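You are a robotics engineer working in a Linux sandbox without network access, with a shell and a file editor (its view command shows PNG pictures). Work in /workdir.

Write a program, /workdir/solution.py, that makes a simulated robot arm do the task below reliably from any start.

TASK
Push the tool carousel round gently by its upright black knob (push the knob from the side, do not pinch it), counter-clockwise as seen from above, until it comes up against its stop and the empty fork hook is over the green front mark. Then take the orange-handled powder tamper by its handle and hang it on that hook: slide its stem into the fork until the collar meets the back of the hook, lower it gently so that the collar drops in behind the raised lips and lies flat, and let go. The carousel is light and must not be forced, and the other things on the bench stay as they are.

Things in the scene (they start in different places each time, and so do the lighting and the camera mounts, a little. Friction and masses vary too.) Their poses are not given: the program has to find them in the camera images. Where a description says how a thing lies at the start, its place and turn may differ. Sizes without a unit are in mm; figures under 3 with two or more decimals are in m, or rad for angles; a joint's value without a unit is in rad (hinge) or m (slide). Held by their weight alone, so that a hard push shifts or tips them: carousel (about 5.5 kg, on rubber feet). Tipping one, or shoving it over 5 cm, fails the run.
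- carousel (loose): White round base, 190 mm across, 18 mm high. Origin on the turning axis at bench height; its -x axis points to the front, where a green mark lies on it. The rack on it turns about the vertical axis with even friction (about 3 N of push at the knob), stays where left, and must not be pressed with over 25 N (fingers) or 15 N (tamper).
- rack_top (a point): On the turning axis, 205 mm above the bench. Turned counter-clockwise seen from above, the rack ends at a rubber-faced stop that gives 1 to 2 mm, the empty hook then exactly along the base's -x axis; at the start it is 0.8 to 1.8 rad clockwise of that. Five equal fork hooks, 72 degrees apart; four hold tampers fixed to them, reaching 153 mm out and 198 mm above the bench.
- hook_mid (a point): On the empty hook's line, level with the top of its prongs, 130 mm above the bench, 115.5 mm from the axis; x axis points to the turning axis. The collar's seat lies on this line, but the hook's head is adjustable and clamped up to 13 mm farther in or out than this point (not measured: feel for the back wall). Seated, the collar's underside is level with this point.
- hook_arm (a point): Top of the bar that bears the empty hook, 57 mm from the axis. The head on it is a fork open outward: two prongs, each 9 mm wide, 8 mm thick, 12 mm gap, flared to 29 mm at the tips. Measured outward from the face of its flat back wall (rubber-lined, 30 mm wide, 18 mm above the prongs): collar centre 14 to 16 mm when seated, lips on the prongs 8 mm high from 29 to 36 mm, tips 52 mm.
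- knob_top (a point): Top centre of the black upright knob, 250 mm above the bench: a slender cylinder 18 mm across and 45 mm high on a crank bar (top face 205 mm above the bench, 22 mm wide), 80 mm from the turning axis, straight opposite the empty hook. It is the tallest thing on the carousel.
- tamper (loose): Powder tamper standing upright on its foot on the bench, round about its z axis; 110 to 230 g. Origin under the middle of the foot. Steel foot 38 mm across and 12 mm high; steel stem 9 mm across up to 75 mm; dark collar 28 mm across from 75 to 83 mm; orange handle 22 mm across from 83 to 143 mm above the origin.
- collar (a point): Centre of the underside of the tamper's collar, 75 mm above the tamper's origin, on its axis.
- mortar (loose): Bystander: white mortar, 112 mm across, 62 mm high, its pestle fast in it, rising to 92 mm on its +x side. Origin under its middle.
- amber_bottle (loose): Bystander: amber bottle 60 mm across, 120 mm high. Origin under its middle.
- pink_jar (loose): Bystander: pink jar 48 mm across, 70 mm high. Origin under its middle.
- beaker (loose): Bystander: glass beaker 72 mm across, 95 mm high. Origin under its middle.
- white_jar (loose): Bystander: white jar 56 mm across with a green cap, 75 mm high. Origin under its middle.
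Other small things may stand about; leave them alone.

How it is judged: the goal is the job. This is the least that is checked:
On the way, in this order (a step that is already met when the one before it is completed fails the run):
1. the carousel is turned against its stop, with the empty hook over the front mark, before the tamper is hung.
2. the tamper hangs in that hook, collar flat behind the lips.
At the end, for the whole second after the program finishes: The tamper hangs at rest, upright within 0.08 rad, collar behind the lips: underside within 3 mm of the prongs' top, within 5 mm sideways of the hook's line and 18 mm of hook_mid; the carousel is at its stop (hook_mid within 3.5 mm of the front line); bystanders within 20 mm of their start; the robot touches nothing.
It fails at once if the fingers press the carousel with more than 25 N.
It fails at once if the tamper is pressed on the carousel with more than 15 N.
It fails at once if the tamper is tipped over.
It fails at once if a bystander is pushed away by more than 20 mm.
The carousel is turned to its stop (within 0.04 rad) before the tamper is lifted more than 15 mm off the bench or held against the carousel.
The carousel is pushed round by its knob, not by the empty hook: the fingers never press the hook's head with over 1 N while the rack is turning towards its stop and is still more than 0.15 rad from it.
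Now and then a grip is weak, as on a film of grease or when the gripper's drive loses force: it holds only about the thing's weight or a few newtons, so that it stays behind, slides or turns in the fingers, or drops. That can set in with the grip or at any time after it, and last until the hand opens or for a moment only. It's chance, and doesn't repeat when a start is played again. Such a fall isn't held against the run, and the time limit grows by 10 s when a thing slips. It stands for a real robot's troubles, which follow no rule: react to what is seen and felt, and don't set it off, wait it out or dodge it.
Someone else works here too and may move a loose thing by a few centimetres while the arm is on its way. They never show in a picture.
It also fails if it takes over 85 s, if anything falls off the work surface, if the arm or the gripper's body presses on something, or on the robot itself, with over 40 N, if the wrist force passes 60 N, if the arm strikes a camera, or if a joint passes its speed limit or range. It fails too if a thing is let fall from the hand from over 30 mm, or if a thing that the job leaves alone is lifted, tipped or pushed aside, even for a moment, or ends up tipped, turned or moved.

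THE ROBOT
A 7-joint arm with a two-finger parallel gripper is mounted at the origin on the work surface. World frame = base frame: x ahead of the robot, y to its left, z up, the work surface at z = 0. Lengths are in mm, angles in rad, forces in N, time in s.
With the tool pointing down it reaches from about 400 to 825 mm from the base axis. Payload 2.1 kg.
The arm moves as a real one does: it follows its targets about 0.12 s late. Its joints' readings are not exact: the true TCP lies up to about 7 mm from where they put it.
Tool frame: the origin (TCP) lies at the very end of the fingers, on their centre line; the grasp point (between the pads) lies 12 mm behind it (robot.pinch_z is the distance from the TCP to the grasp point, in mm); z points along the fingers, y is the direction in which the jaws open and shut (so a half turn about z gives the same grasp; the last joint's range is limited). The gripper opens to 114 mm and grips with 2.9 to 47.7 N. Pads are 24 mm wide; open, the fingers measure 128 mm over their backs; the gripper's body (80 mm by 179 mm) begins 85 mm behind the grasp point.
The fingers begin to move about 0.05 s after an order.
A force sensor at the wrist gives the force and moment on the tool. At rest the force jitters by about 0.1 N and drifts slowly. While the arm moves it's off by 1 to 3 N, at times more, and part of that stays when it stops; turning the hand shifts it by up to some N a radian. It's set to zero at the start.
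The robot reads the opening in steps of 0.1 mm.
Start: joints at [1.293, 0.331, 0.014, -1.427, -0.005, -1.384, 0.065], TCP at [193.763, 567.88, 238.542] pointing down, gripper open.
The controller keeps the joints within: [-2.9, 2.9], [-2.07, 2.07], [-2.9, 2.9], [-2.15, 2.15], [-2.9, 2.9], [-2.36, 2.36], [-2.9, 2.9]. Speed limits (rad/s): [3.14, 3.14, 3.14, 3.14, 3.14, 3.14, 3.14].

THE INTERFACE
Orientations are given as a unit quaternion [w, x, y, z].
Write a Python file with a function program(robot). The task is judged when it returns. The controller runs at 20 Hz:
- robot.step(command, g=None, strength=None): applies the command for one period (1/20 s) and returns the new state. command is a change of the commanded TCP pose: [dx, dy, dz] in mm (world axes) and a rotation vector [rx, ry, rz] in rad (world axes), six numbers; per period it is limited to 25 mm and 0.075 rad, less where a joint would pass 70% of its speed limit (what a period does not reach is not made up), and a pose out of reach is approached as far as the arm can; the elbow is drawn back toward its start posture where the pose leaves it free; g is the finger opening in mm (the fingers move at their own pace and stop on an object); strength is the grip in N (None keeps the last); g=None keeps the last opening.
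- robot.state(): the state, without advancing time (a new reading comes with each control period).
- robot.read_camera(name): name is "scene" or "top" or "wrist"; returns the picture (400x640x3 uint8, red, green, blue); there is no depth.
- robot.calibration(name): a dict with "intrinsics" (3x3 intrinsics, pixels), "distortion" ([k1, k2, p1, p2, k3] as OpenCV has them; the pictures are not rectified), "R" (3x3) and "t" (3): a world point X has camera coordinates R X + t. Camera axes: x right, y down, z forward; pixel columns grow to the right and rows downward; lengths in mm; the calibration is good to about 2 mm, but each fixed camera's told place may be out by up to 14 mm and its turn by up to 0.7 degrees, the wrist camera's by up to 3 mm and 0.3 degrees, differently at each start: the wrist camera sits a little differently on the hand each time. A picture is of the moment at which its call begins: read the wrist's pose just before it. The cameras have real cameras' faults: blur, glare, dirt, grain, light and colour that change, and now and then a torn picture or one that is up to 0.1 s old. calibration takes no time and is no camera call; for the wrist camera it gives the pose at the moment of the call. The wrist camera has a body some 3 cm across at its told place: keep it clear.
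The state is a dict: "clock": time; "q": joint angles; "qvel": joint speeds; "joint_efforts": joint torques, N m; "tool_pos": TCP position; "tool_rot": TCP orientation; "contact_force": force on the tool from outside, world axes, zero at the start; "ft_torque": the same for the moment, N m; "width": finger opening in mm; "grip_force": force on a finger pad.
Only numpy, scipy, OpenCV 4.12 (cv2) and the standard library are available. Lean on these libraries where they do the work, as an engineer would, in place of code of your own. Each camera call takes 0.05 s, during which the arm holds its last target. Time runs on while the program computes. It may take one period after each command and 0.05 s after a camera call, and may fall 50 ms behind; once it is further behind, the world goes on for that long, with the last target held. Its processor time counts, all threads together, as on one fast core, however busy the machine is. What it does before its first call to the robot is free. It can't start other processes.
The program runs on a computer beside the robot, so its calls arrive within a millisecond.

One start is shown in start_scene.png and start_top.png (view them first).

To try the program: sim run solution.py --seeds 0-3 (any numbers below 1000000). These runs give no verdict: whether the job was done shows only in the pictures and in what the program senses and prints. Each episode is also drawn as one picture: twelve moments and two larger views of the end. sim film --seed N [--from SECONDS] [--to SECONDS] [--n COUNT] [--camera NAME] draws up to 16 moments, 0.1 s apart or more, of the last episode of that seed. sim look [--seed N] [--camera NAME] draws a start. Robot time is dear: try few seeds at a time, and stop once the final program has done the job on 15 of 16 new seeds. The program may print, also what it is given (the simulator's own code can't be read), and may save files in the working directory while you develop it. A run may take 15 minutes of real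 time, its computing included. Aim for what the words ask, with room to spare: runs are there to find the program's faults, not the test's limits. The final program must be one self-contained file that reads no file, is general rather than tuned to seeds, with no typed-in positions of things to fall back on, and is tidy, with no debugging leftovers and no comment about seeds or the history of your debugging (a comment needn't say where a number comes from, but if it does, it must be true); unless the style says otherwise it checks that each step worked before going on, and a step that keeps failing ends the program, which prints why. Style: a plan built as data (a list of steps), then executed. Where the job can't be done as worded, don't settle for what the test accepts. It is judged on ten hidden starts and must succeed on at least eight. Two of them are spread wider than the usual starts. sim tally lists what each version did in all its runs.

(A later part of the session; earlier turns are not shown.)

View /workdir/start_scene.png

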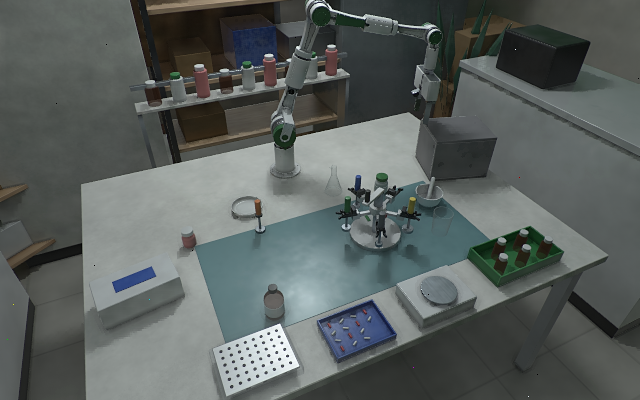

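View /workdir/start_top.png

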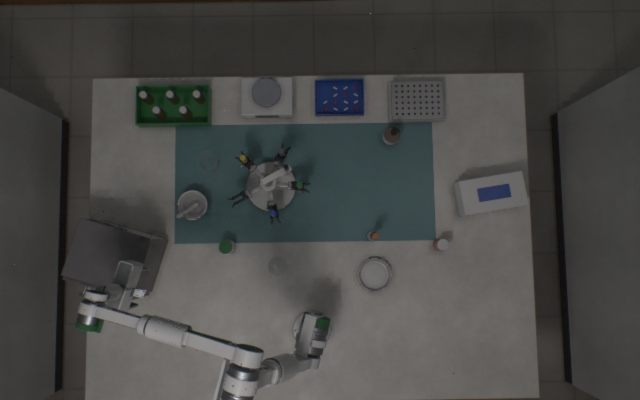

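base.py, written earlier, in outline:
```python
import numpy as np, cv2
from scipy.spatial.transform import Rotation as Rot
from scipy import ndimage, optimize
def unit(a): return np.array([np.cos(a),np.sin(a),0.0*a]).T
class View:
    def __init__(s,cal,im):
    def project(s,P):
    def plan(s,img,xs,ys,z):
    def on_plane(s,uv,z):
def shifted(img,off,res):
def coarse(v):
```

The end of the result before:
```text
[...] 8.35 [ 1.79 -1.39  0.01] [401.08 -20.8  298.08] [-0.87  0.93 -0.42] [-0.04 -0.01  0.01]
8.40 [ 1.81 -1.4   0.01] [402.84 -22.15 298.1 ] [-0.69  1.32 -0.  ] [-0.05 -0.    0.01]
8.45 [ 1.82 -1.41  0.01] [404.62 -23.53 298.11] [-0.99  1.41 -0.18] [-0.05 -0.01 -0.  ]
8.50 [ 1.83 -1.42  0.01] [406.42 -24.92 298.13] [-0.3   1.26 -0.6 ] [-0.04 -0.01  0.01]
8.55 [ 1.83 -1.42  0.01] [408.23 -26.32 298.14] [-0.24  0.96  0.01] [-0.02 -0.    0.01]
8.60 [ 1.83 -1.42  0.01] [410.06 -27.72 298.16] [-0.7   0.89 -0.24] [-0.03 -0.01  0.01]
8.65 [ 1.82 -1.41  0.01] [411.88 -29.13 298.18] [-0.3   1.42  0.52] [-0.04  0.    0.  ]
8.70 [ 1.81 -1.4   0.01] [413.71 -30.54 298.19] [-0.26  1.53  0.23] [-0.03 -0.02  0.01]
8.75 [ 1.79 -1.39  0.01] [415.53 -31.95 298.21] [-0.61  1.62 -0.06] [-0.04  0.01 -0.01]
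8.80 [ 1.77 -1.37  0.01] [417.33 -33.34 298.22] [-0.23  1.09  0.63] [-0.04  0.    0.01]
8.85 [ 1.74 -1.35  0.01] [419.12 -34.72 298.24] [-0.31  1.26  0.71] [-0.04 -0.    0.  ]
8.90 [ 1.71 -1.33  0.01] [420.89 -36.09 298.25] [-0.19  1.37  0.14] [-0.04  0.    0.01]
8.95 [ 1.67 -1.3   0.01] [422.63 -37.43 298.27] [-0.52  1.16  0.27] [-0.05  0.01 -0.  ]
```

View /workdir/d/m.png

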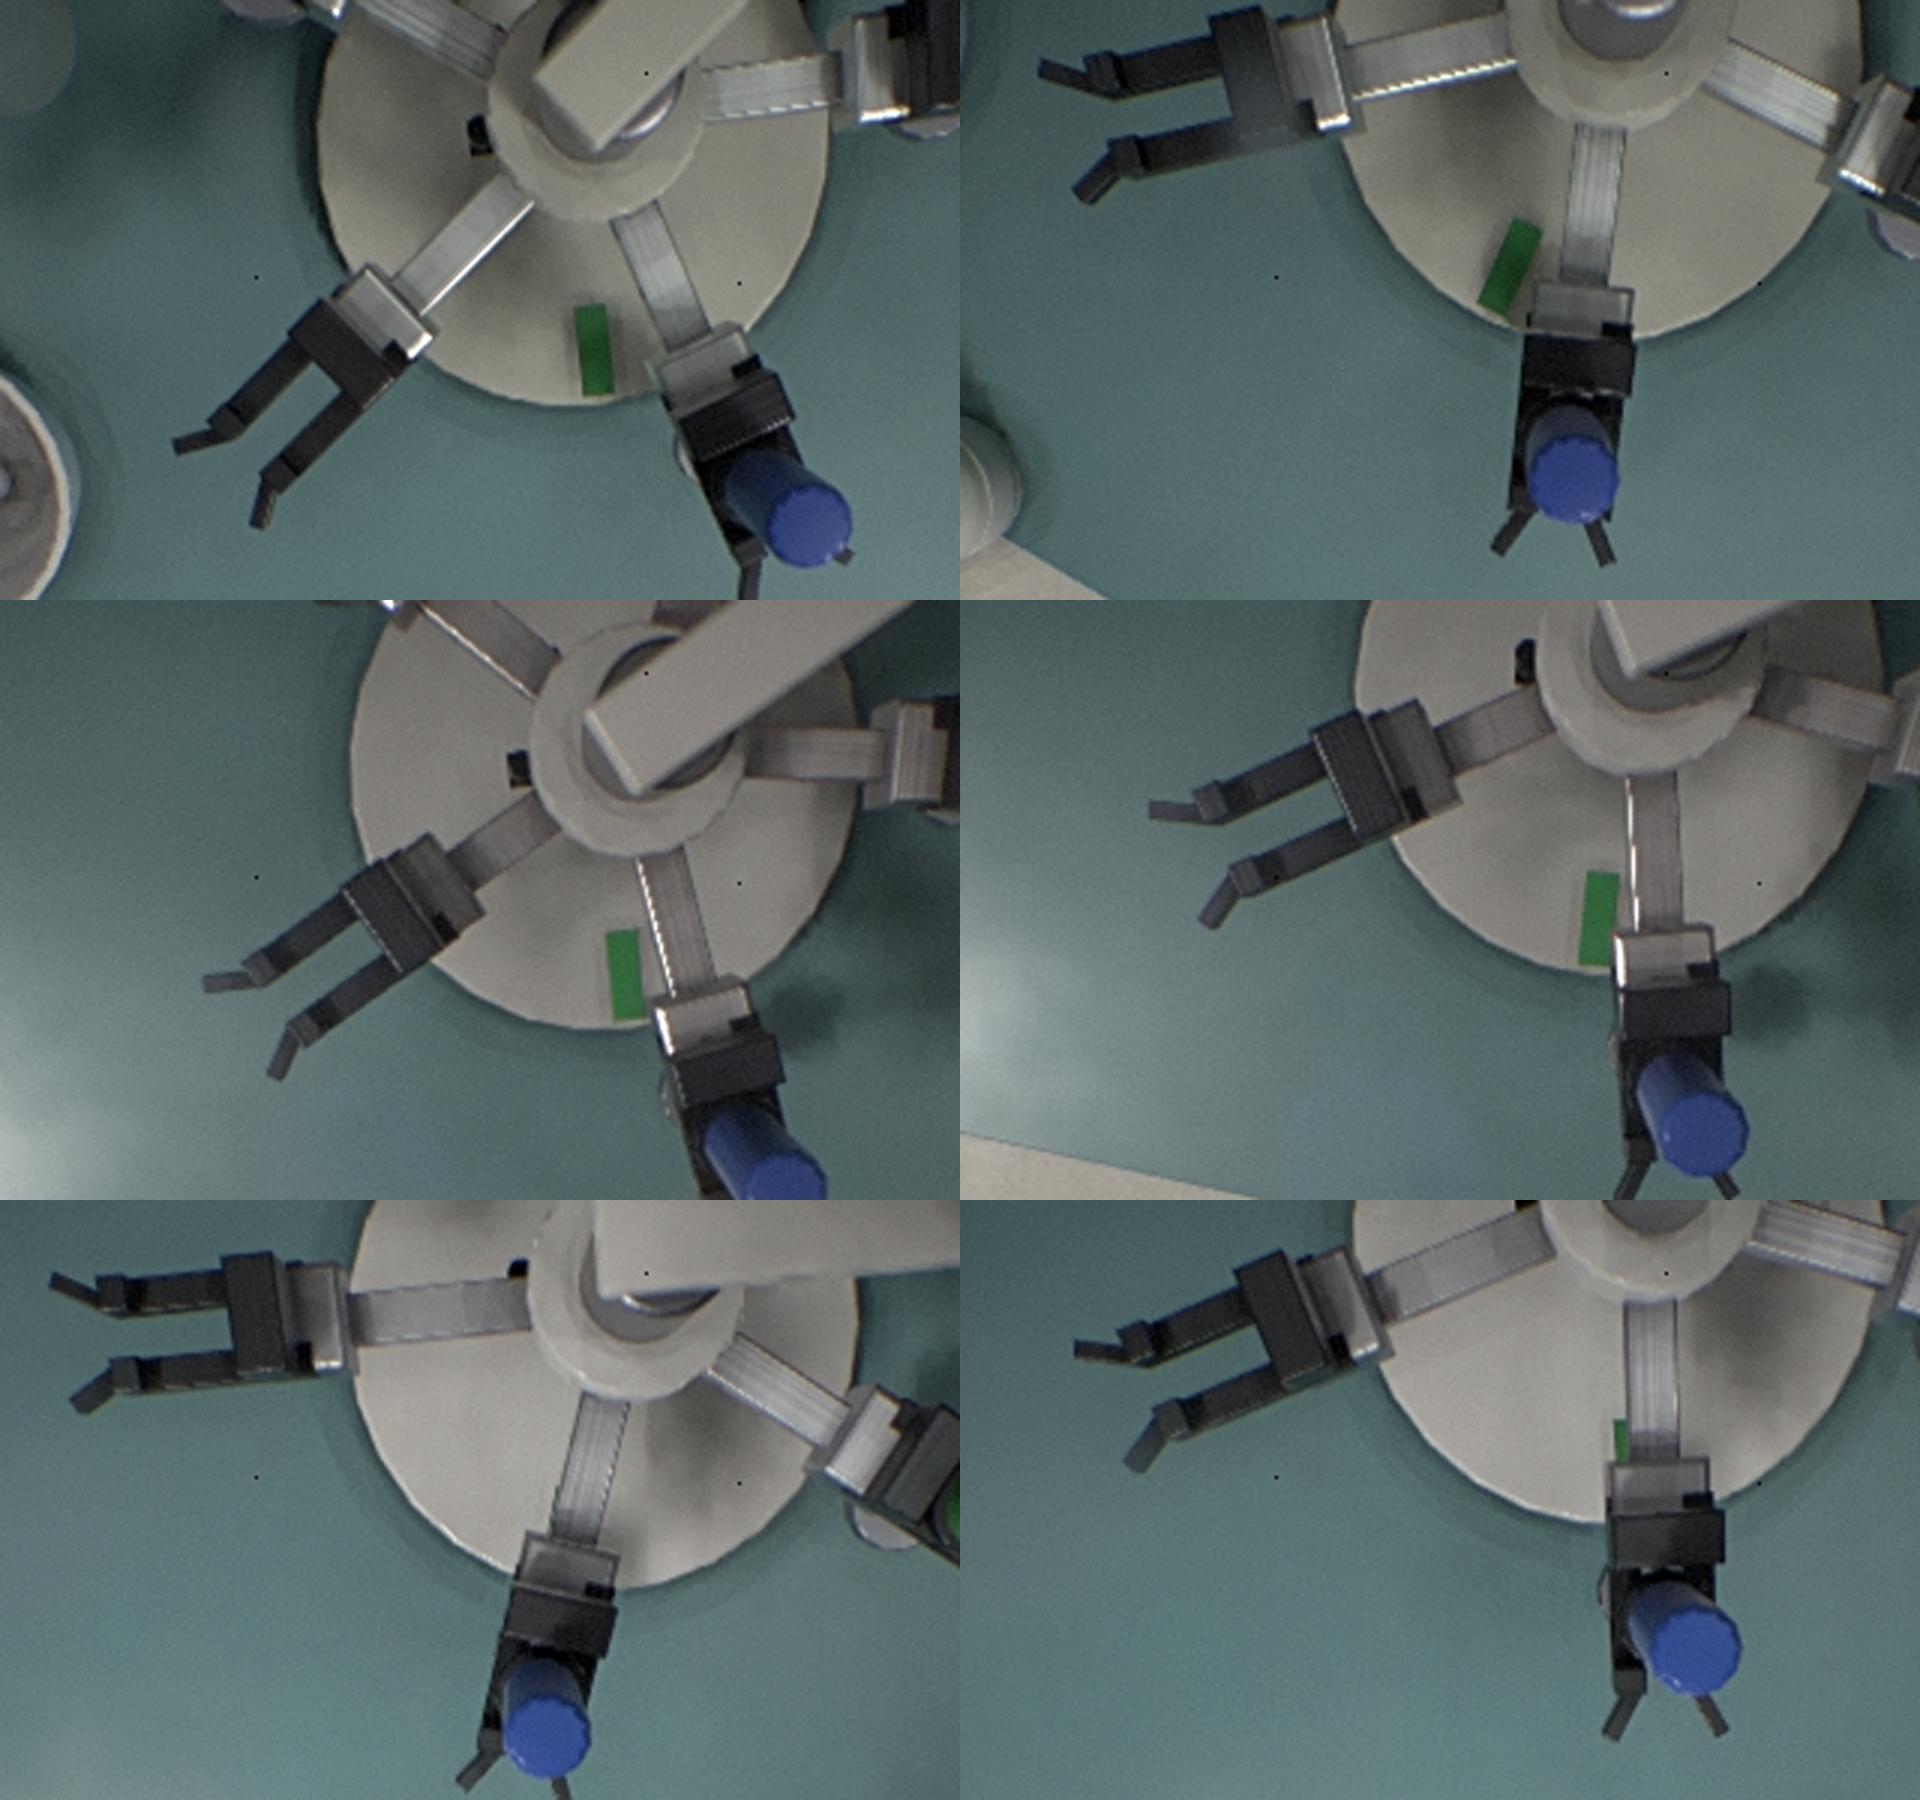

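```bash
cd /workdir; cat > kin.py <<'E'
from base import *
import pickle,glob
Q=[];P=[]
for f in sorted(glob.glob('d/w_*')):
    v,l=pickle.load(open(f,'rb'))
    for c,s in l[::6]: Q.append(s['q']);P.append(s['tool_pos'])
Q=np.array(Q);P=np.array(P)
def fk(q,p,sg):
    R=Rot.identity(len(q)); x=np.zeros((len(q),3))
    for i,ax in enumerate('zyzyzyz'):
        x=x+R.apply(p[3*i:3*i+3]); R=R*Rot.from_euler(ax,q[:,i]*sg[i])
    return x
p0=np.zeros(21);p0[[5,11,17,20]]=[250,400,400,300]
sg=[1,1,1,-1,1,-1,1]
r=optimize.least_squares(lambda p:np.r_[(fk(Q,p,sg)-P).ravel(),1e-3*(p-p0)],p0);print(np.round(r.x.reshape(7,3),1),np.abs(r.fun).max())
for z in (100,120,168,222,300,370):
  for q4 in (-2.15,-.3):
    q2=np.linspace(-.6,1.5,800); q=np.zeros((800,7));q[:,1]=q2;q[:,3]=q4;q[:,5]=-(np.pi-q2+q4)
    X=fk(q,r.x,sg);i=np.abs(X[:,2]-z).argmin();print(z,q4,X[i].round(),q[i].round(2))
E
python3 kin.py
cat > vis.py <<'E'
from base import *
UP=np.array([0,0,1.])
DARK=(-.1,.55,.55); BLACK=(.33,.33,.33); WHITE=(-1.4,.3,.3)
BLUE=(.5,.7,-1.2); GREEN=(.2,-1.2,1.); YELLOW=(-.7,-.5,1.2); ORANGE=(-1.2,.5,.7)
class Outline:
    def __init__(s,eye): s.eye=eye; s.rows=[]
    def add(s,p,n,top,bottom,colour,part,faces='both'):
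        facing=((s.eye-p)[:,:2]*n[:,:2]).sum(1)>0
        p=p.copy(); p[:,2]=np.where(facing,bottom,top)
        s.rows.append(np.c_[p,np.cross(UP,n),np.tile(colour,(len(p),1)),np.full(len(p),part)])
    def rim(s,c,r,top,bottom,colour,part,angles):
        n=unit(angles); s.add(np.array(c)+r*n,n,top,bottom,colour,part)
    def wall(s,a,b,top,bottom,colour,part,count):
        a,b=np.array(a),np.array(b); n=np.cross(b-a,UP); n/=np.linalg.norm(n)
        s.add(a+np.outer((np.arange(count)+.5)/count,b-a),np.tile(n,(count,1)),top,bottom,colour,part)
    def table(s): return np.vstack(s.rows)
def rz(a): c,s=np.cos(a),np.sin(a); return np.array([[c,-s,0],[s,c,0],[0,0,1]])
FORK=[((2,15),(28,15),10),((40,15.3),(48.5,19.2),4),((49.8,19),(51.8,15),2),((51,14),(38,7),5),((28,6),(3,6),10)]
class Carousel:
    # x y z angle head
    step=np.array([1,1,1,.01,1])
    @staticmethod
    def outline(p,eye):
        o=Outline(rz(-p[3])@(eye-p[:3])); full=lambda n:np.arange(n)*2*np.pi/n
        o.rim((0,0,0),94.7,18,18,WHITE,0,full(90))
        o.rim((-80,0,0),9,250,205,BLACK,1,full(24))
        for k,col in ((1,BLUE),(2,GREEN),(4,YELLOW)):
            o.rim(115.5*unit(k*PITCH),11,198,138,col,2,full(20))
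        for k in range(5):
            for a,b,n in (FORK if k==0 else FORK[1:4]):
                for sd in (1,-1):
                    A,B=[rz(k*PITCH)@(100.5+q[0],sd*q[1],0) for q in (a,b)][::-sd]
                    o.wall(A,B,130,122,DARK,3 if k==0 else 4,n if k==0 else (n+1)//2)
        return o.table()
    @staticmethod
    def place(p,pts,part):
        pts=pts+np.outer(part==3,(p[4],0,0))
        return pts@rz(p[3]).T+p[:3]
def linearise(model,p,v):
    T=model.outline(p,v.eye); part=T[:,9]
    f=lambda q,pts=T[:,:3]:v.project(model.place(q,pts,part))
    uv=f(p); t=f(p,T[:,:3]+.1*T[:,3:6])-uv
    n=np.c_[-t[:,1],t[:,0]]; n/=np.linalg.norm(n,axis=1,keepdims=True)
    J=np.stack([(f(p+d*.1)-uv)*10 for d in np.diag(model.step)],-1)
    ok=(uv>4).all(1)&(uv<(636,396)).all(1)
    return uv[ok],n[ok],J[ok],T[ok,6:9],part[ok]
def search(model,p,v,span,stride,turns,blur):
    uv,n,J,col,part=linearise(model,p,v)
    L=np.log(cv2.GaussianBlur(v.im,(0,0),blur).astype(np.float32)+8)
    g=np.arange(-span,span+.1,stride)
    D=np.zeros((len(g)**2*len(turns),len(p))); D[:,[0,1,3]]=np.stack(np.meshgrid(g,g,np.array(turns)/model.step[3]),-1).reshape(-1,3)
    q=(uv[None]+np.einsum('nij,dj->dni',J,D,optimize=True)).astype(np.float32)
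    s=lambda o:cv2.remap(L,q+(o*blur*1.2*n).astype(np.float32),None,cv2.INTER_NEAREST,borderMode=cv2.BORDER_REPLICATE)
    sc=np.clip(np.einsum('dnc,nc->dn',s(1)-s(-1),col.astype(np.float32)),-.1,.25).mean(1)
    return p+D[sc.argmax()]*model.step
def refine(model,p,v,sigma,reaches=(7,5,3,2,2),prior=None):
    p=np.array(p,float); prior=p.copy() if prior is None else prior
    img=cv2.GaussianBlur(v.im.astype(np.float32),(0,0),.7)
    W=model.step/np.array(sigma)
    for reach in reaches:
        uv,n,J,col,part=linearise(model,p,v)
        if len(uv)<12: return p,0.,None
        o=np.arange(-reach-1.5,reach+1.6,.5)
        prof=cv2.remap(img,(uv[:,None]+o[:,None]*n[:,None]).astype(np.float32),None,cv2.INTER_LINEAR,borderMode=cv2.BORDER_REPLICATE)
        sig=np.einsum('nkc,nc->nk',prof,col)/(prof.mean((1,2))[:,None]+10)
        g=sig[:,4:]-sig[:,:-4]; o=o[2:-2]; i=np.arange(len(g))
        k=(g*np.exp(-.3*(o/reach)**2))[:,1:-1].argmax(1)+1
        a,b,c=g[i,k-1],g[i,k],g[i,k+1]
        e=o[k]+.5*np.clip(.5*(c-a)/np.maximum(2*b-a-c,1e-6),-1,1)
        w0=np.clip((b-.03)/.12,0,1); A=np.einsum('ni,nij->nj',n,J); d=np.zeros(len(p))
        for scale in (reach,reach/2,reach/3,reach/3):
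            w=w0/(1+((e-A@d)/scale)**2)**2
            d=np.linalg.solve((A.T*w)@A+np.diag(W**2),A.T@(w*e)+W**2*(prior-p)/model.step)
        p=p+d*model.step
    good=(w0>.25)&(np.abs(e-A@d)<1.2)
    return p,good.mean(),(uv,n,e,good,part)
def draw(v,dbg,f=2):
    im=cv2.resize(v.im[...,::-1],None,fx=f,fy=f,interpolation=cv2.INTER_CUBIC)
    if dbg is not None:
      for u,g in zip(dbg[0],dbg[3]): cv2.circle(im,tuple(np.round((u+.5)*f-.5).astype(int)),1,(0,255,0) if g else (0,0,255),-1)
    return im
E
cat > t2.py <<'E'
from vis import *
import pickle,glob,time
np.set_printoptions(precision=3,suppress=True,linewidth=150)
out=[]
for f in sorted(glob.glob('d/w_*')):
    v,l=pickle.load(open(f,'rb')); d={t:View(c,im) for t,c,im,s in v}
    _,x,y,h,_,_=coarse(d['top']); p=np.array([x,y,0,h,0]); print(p)
    for k in 'abcd':
        t=time.time()
        p=search(Carousel,p,d[k],52,4,(-.12,-.06,0,.06,.12),2.5)
        p=search(Carousel,p,d[k],6,2,(-.04,-.02,0,.02,.04),1.5)
        p,q,dbg=refine(Carousel,p,d[k],(20,20,5,.2,10),(9,7,5,3,2,2)); print(k,p,round(q,2),[round(dbg[3][dbg[4]==i].mean(),2) for i in np.unique(dbg[4])],np.array([np.median(dbg[2][(dbg[4]==i)]) for i in np.unique(dbg[4])]),round(time.time()-t,2))
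        if k in 'ac': out.append(draw(d[k],dbg,2)[:700,300:1100])
cv2.imwrite('d/m.png',np.vstack([np.hstack(out[:2]),np.hstack(out[2:4])]))
E
python3 t2.py | sed 's/np.float64//g'
```

View /workdir/d/m.png

```text
[[  0.    0.  -18.2]
 [  0.   33.2 231.8]
 [ -0.   33.2  37.5]
 [  0.  -33.7 437.5]
 [ -0.  -33.7  25.8]
 [  0.  -18.  425.8]
 [  0.  -18.  340.2]] 0.04016142906245494
100 -2.15 [379. -37. 100.] [ 0.    0.    0.   -2.15  0.   -0.99  0.  ]
100 -0.3 [888. -37. 101.] [ 0.    1.17  0.   -0.3   0.   -1.67  0.  ]
120 -2.15 [366. -37. 120.] [ 0.   -0.05  0.   -2.15  0.   -1.04  0.  ]
120 -0.3 [883. -37. 119.] [ 0.    1.15  0.   -0.3   0.   -1.69  0.  ]
168 -2.15 [329. -37. 168.] [ 0.   -0.19  0.   -2.15  0.   -1.18  0.  ]
168 -0.3 [868. -37. 168.] [ 0.    1.1   0.   -0.3   0.   -1.74  0.  ]
222 -2.15 [270. -37. 222.] [ 0.   -0.37  0.   -2.15  0.   -1.36  0.  ]
222 -0.3 [847. -37. 222.] [ 0.    1.03  0.   -0.3   0.   -1.81  0.  ]
300 -2.15 [183. -37. 275.] [ 0.   -0.6   0.   -2.15  0.   -1.59  0.  ]
300 -0.3 [811. -37. 300.] [ 0.    0.94  0.   -0.3   0.   -1.9   0.  ]
370 -2.15 [183. -37. 275.] [ 0.   -0.6   0.   -2.15  0.   -1.59  0.  ]
370 -0.3 [769. -37. 371.] [ 0.    0.85  0.   -0.3   0.   -1.99  0.  ]
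[612.    152.      0.      2.443   0.   ]
a [608.203 153.402   1.615   2.336   3.459] 0.7 [(0.74), (0.5), (0.55), (0.87), (0.67)] [-0.108 -0.597 -1.035 -0.091  0.246] 0.1
b [608.26  152.743   1.395   2.335   3.597] 0.78 [(0.88), (0.57), (0.87), (0.5)] [-0.198 -0.874 -0.107  0.049] 0.06
c [610.642 157.55    1.799   2.334   5.803] 0.5 [(0.68), (0.54), (0.52), (0.07), (0.67)] [-0.001 -1.03  -1.034 -0.611 -0.254] 0.07
d [610.003 150.134  -0.755   2.327   4.788] 0.75 [(0.77), (0.62), (0.94), (0.46)] [-0.426 -0.981 -0.016  0.263] 0.06
[560.    -48.      0.      2.094   0.   ]
a [547.267 -57.849   2.254   2.18  -10.406] 0.68 [(0.69), (0.38), (0.53), (0.98), (0.58)] [-0.333 -1.1   -1.108  0.022 -0.464] 0.07
b [547.211 -58.278   1.089   2.181  -9.987] 0.7 [(0.75), (0.35), (0.98), (0.46)] [-0.189 -1.5    0.026  0.268] 0.06
c [546.834 -54.01    1.209   2.176 -12.231] 0.53 [(0.64), (0.54), (0.75), (0.1), (0.58)] [-0.271 -0.483 -0.565 -0.997 -0.047] 0.06
d [547.599 -59.503   0.231   2.173  -9.588] 0.72 [(0.69), (0.62), (0.95), (0.38)] [-0.419 -0.956 -0.012  0.541] 0.05
[596.    -72.      0.      1.606   0.   ]
a [598.394 -82.649   0.518   1.663   9.511] 0.72 [(0.71), (0.54), (0.67), (0.94), (0.56)] [-0.244 -1.178 -0.972 -0.082  0.082] 0.06
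b [598.589 -83.113   0.023   1.665   9.773] 0.71 [(0.78), (0.67), (0.45), (0.89), (0.54)] [-0.379 -0.465 -1.184  0.046  0.139] 0.05
c [605.839 -81.642   0.941   1.66    9.712] 0.46 [(0.58), (0.54), (0.48), (0.1), (0.65)] [-0.018 -0.641 -1.128  0.095  0.12 ] 0.07
d [598.81  -82.194   0.478   1.665   9.8  ] 0.73 [(0.69), (0.6), (0.89), (0.58)] [-0.411 -1.    -0.008 -0.148] 0.06
[508.      0.      0.      1.187   0.   ]
a [523.206  -4.269  -0.498   1.237 -10.526] 0.73 [(0.71), (0.58), (0.65), (0.9), (0.64)] [-0.147 -0.508 -0.757  0.01  -0.345] 0.07
b [522.973  -4.714  -1.422   1.235 -10.526] 0.69 [(0.74), (0.57), (0.65), (0.75)] [-0.279 -0.946 -0.709  0.13 ] 0.05
c [530.326   3.561   1.15    1.235 -13.487] 0.44 [(0.58), (0.5), (0.41), (0.08), (0.67)] [-0.137 -1.038 -1.5    0.195 -0.049] 0.06
d [521.737  -0.502   0.021   1.236 -10.738] 0.73 [(0.73), (0.62), (0.87), (0.54)] [-0.199 -0.953 -0.139  0.134] 0.05
```

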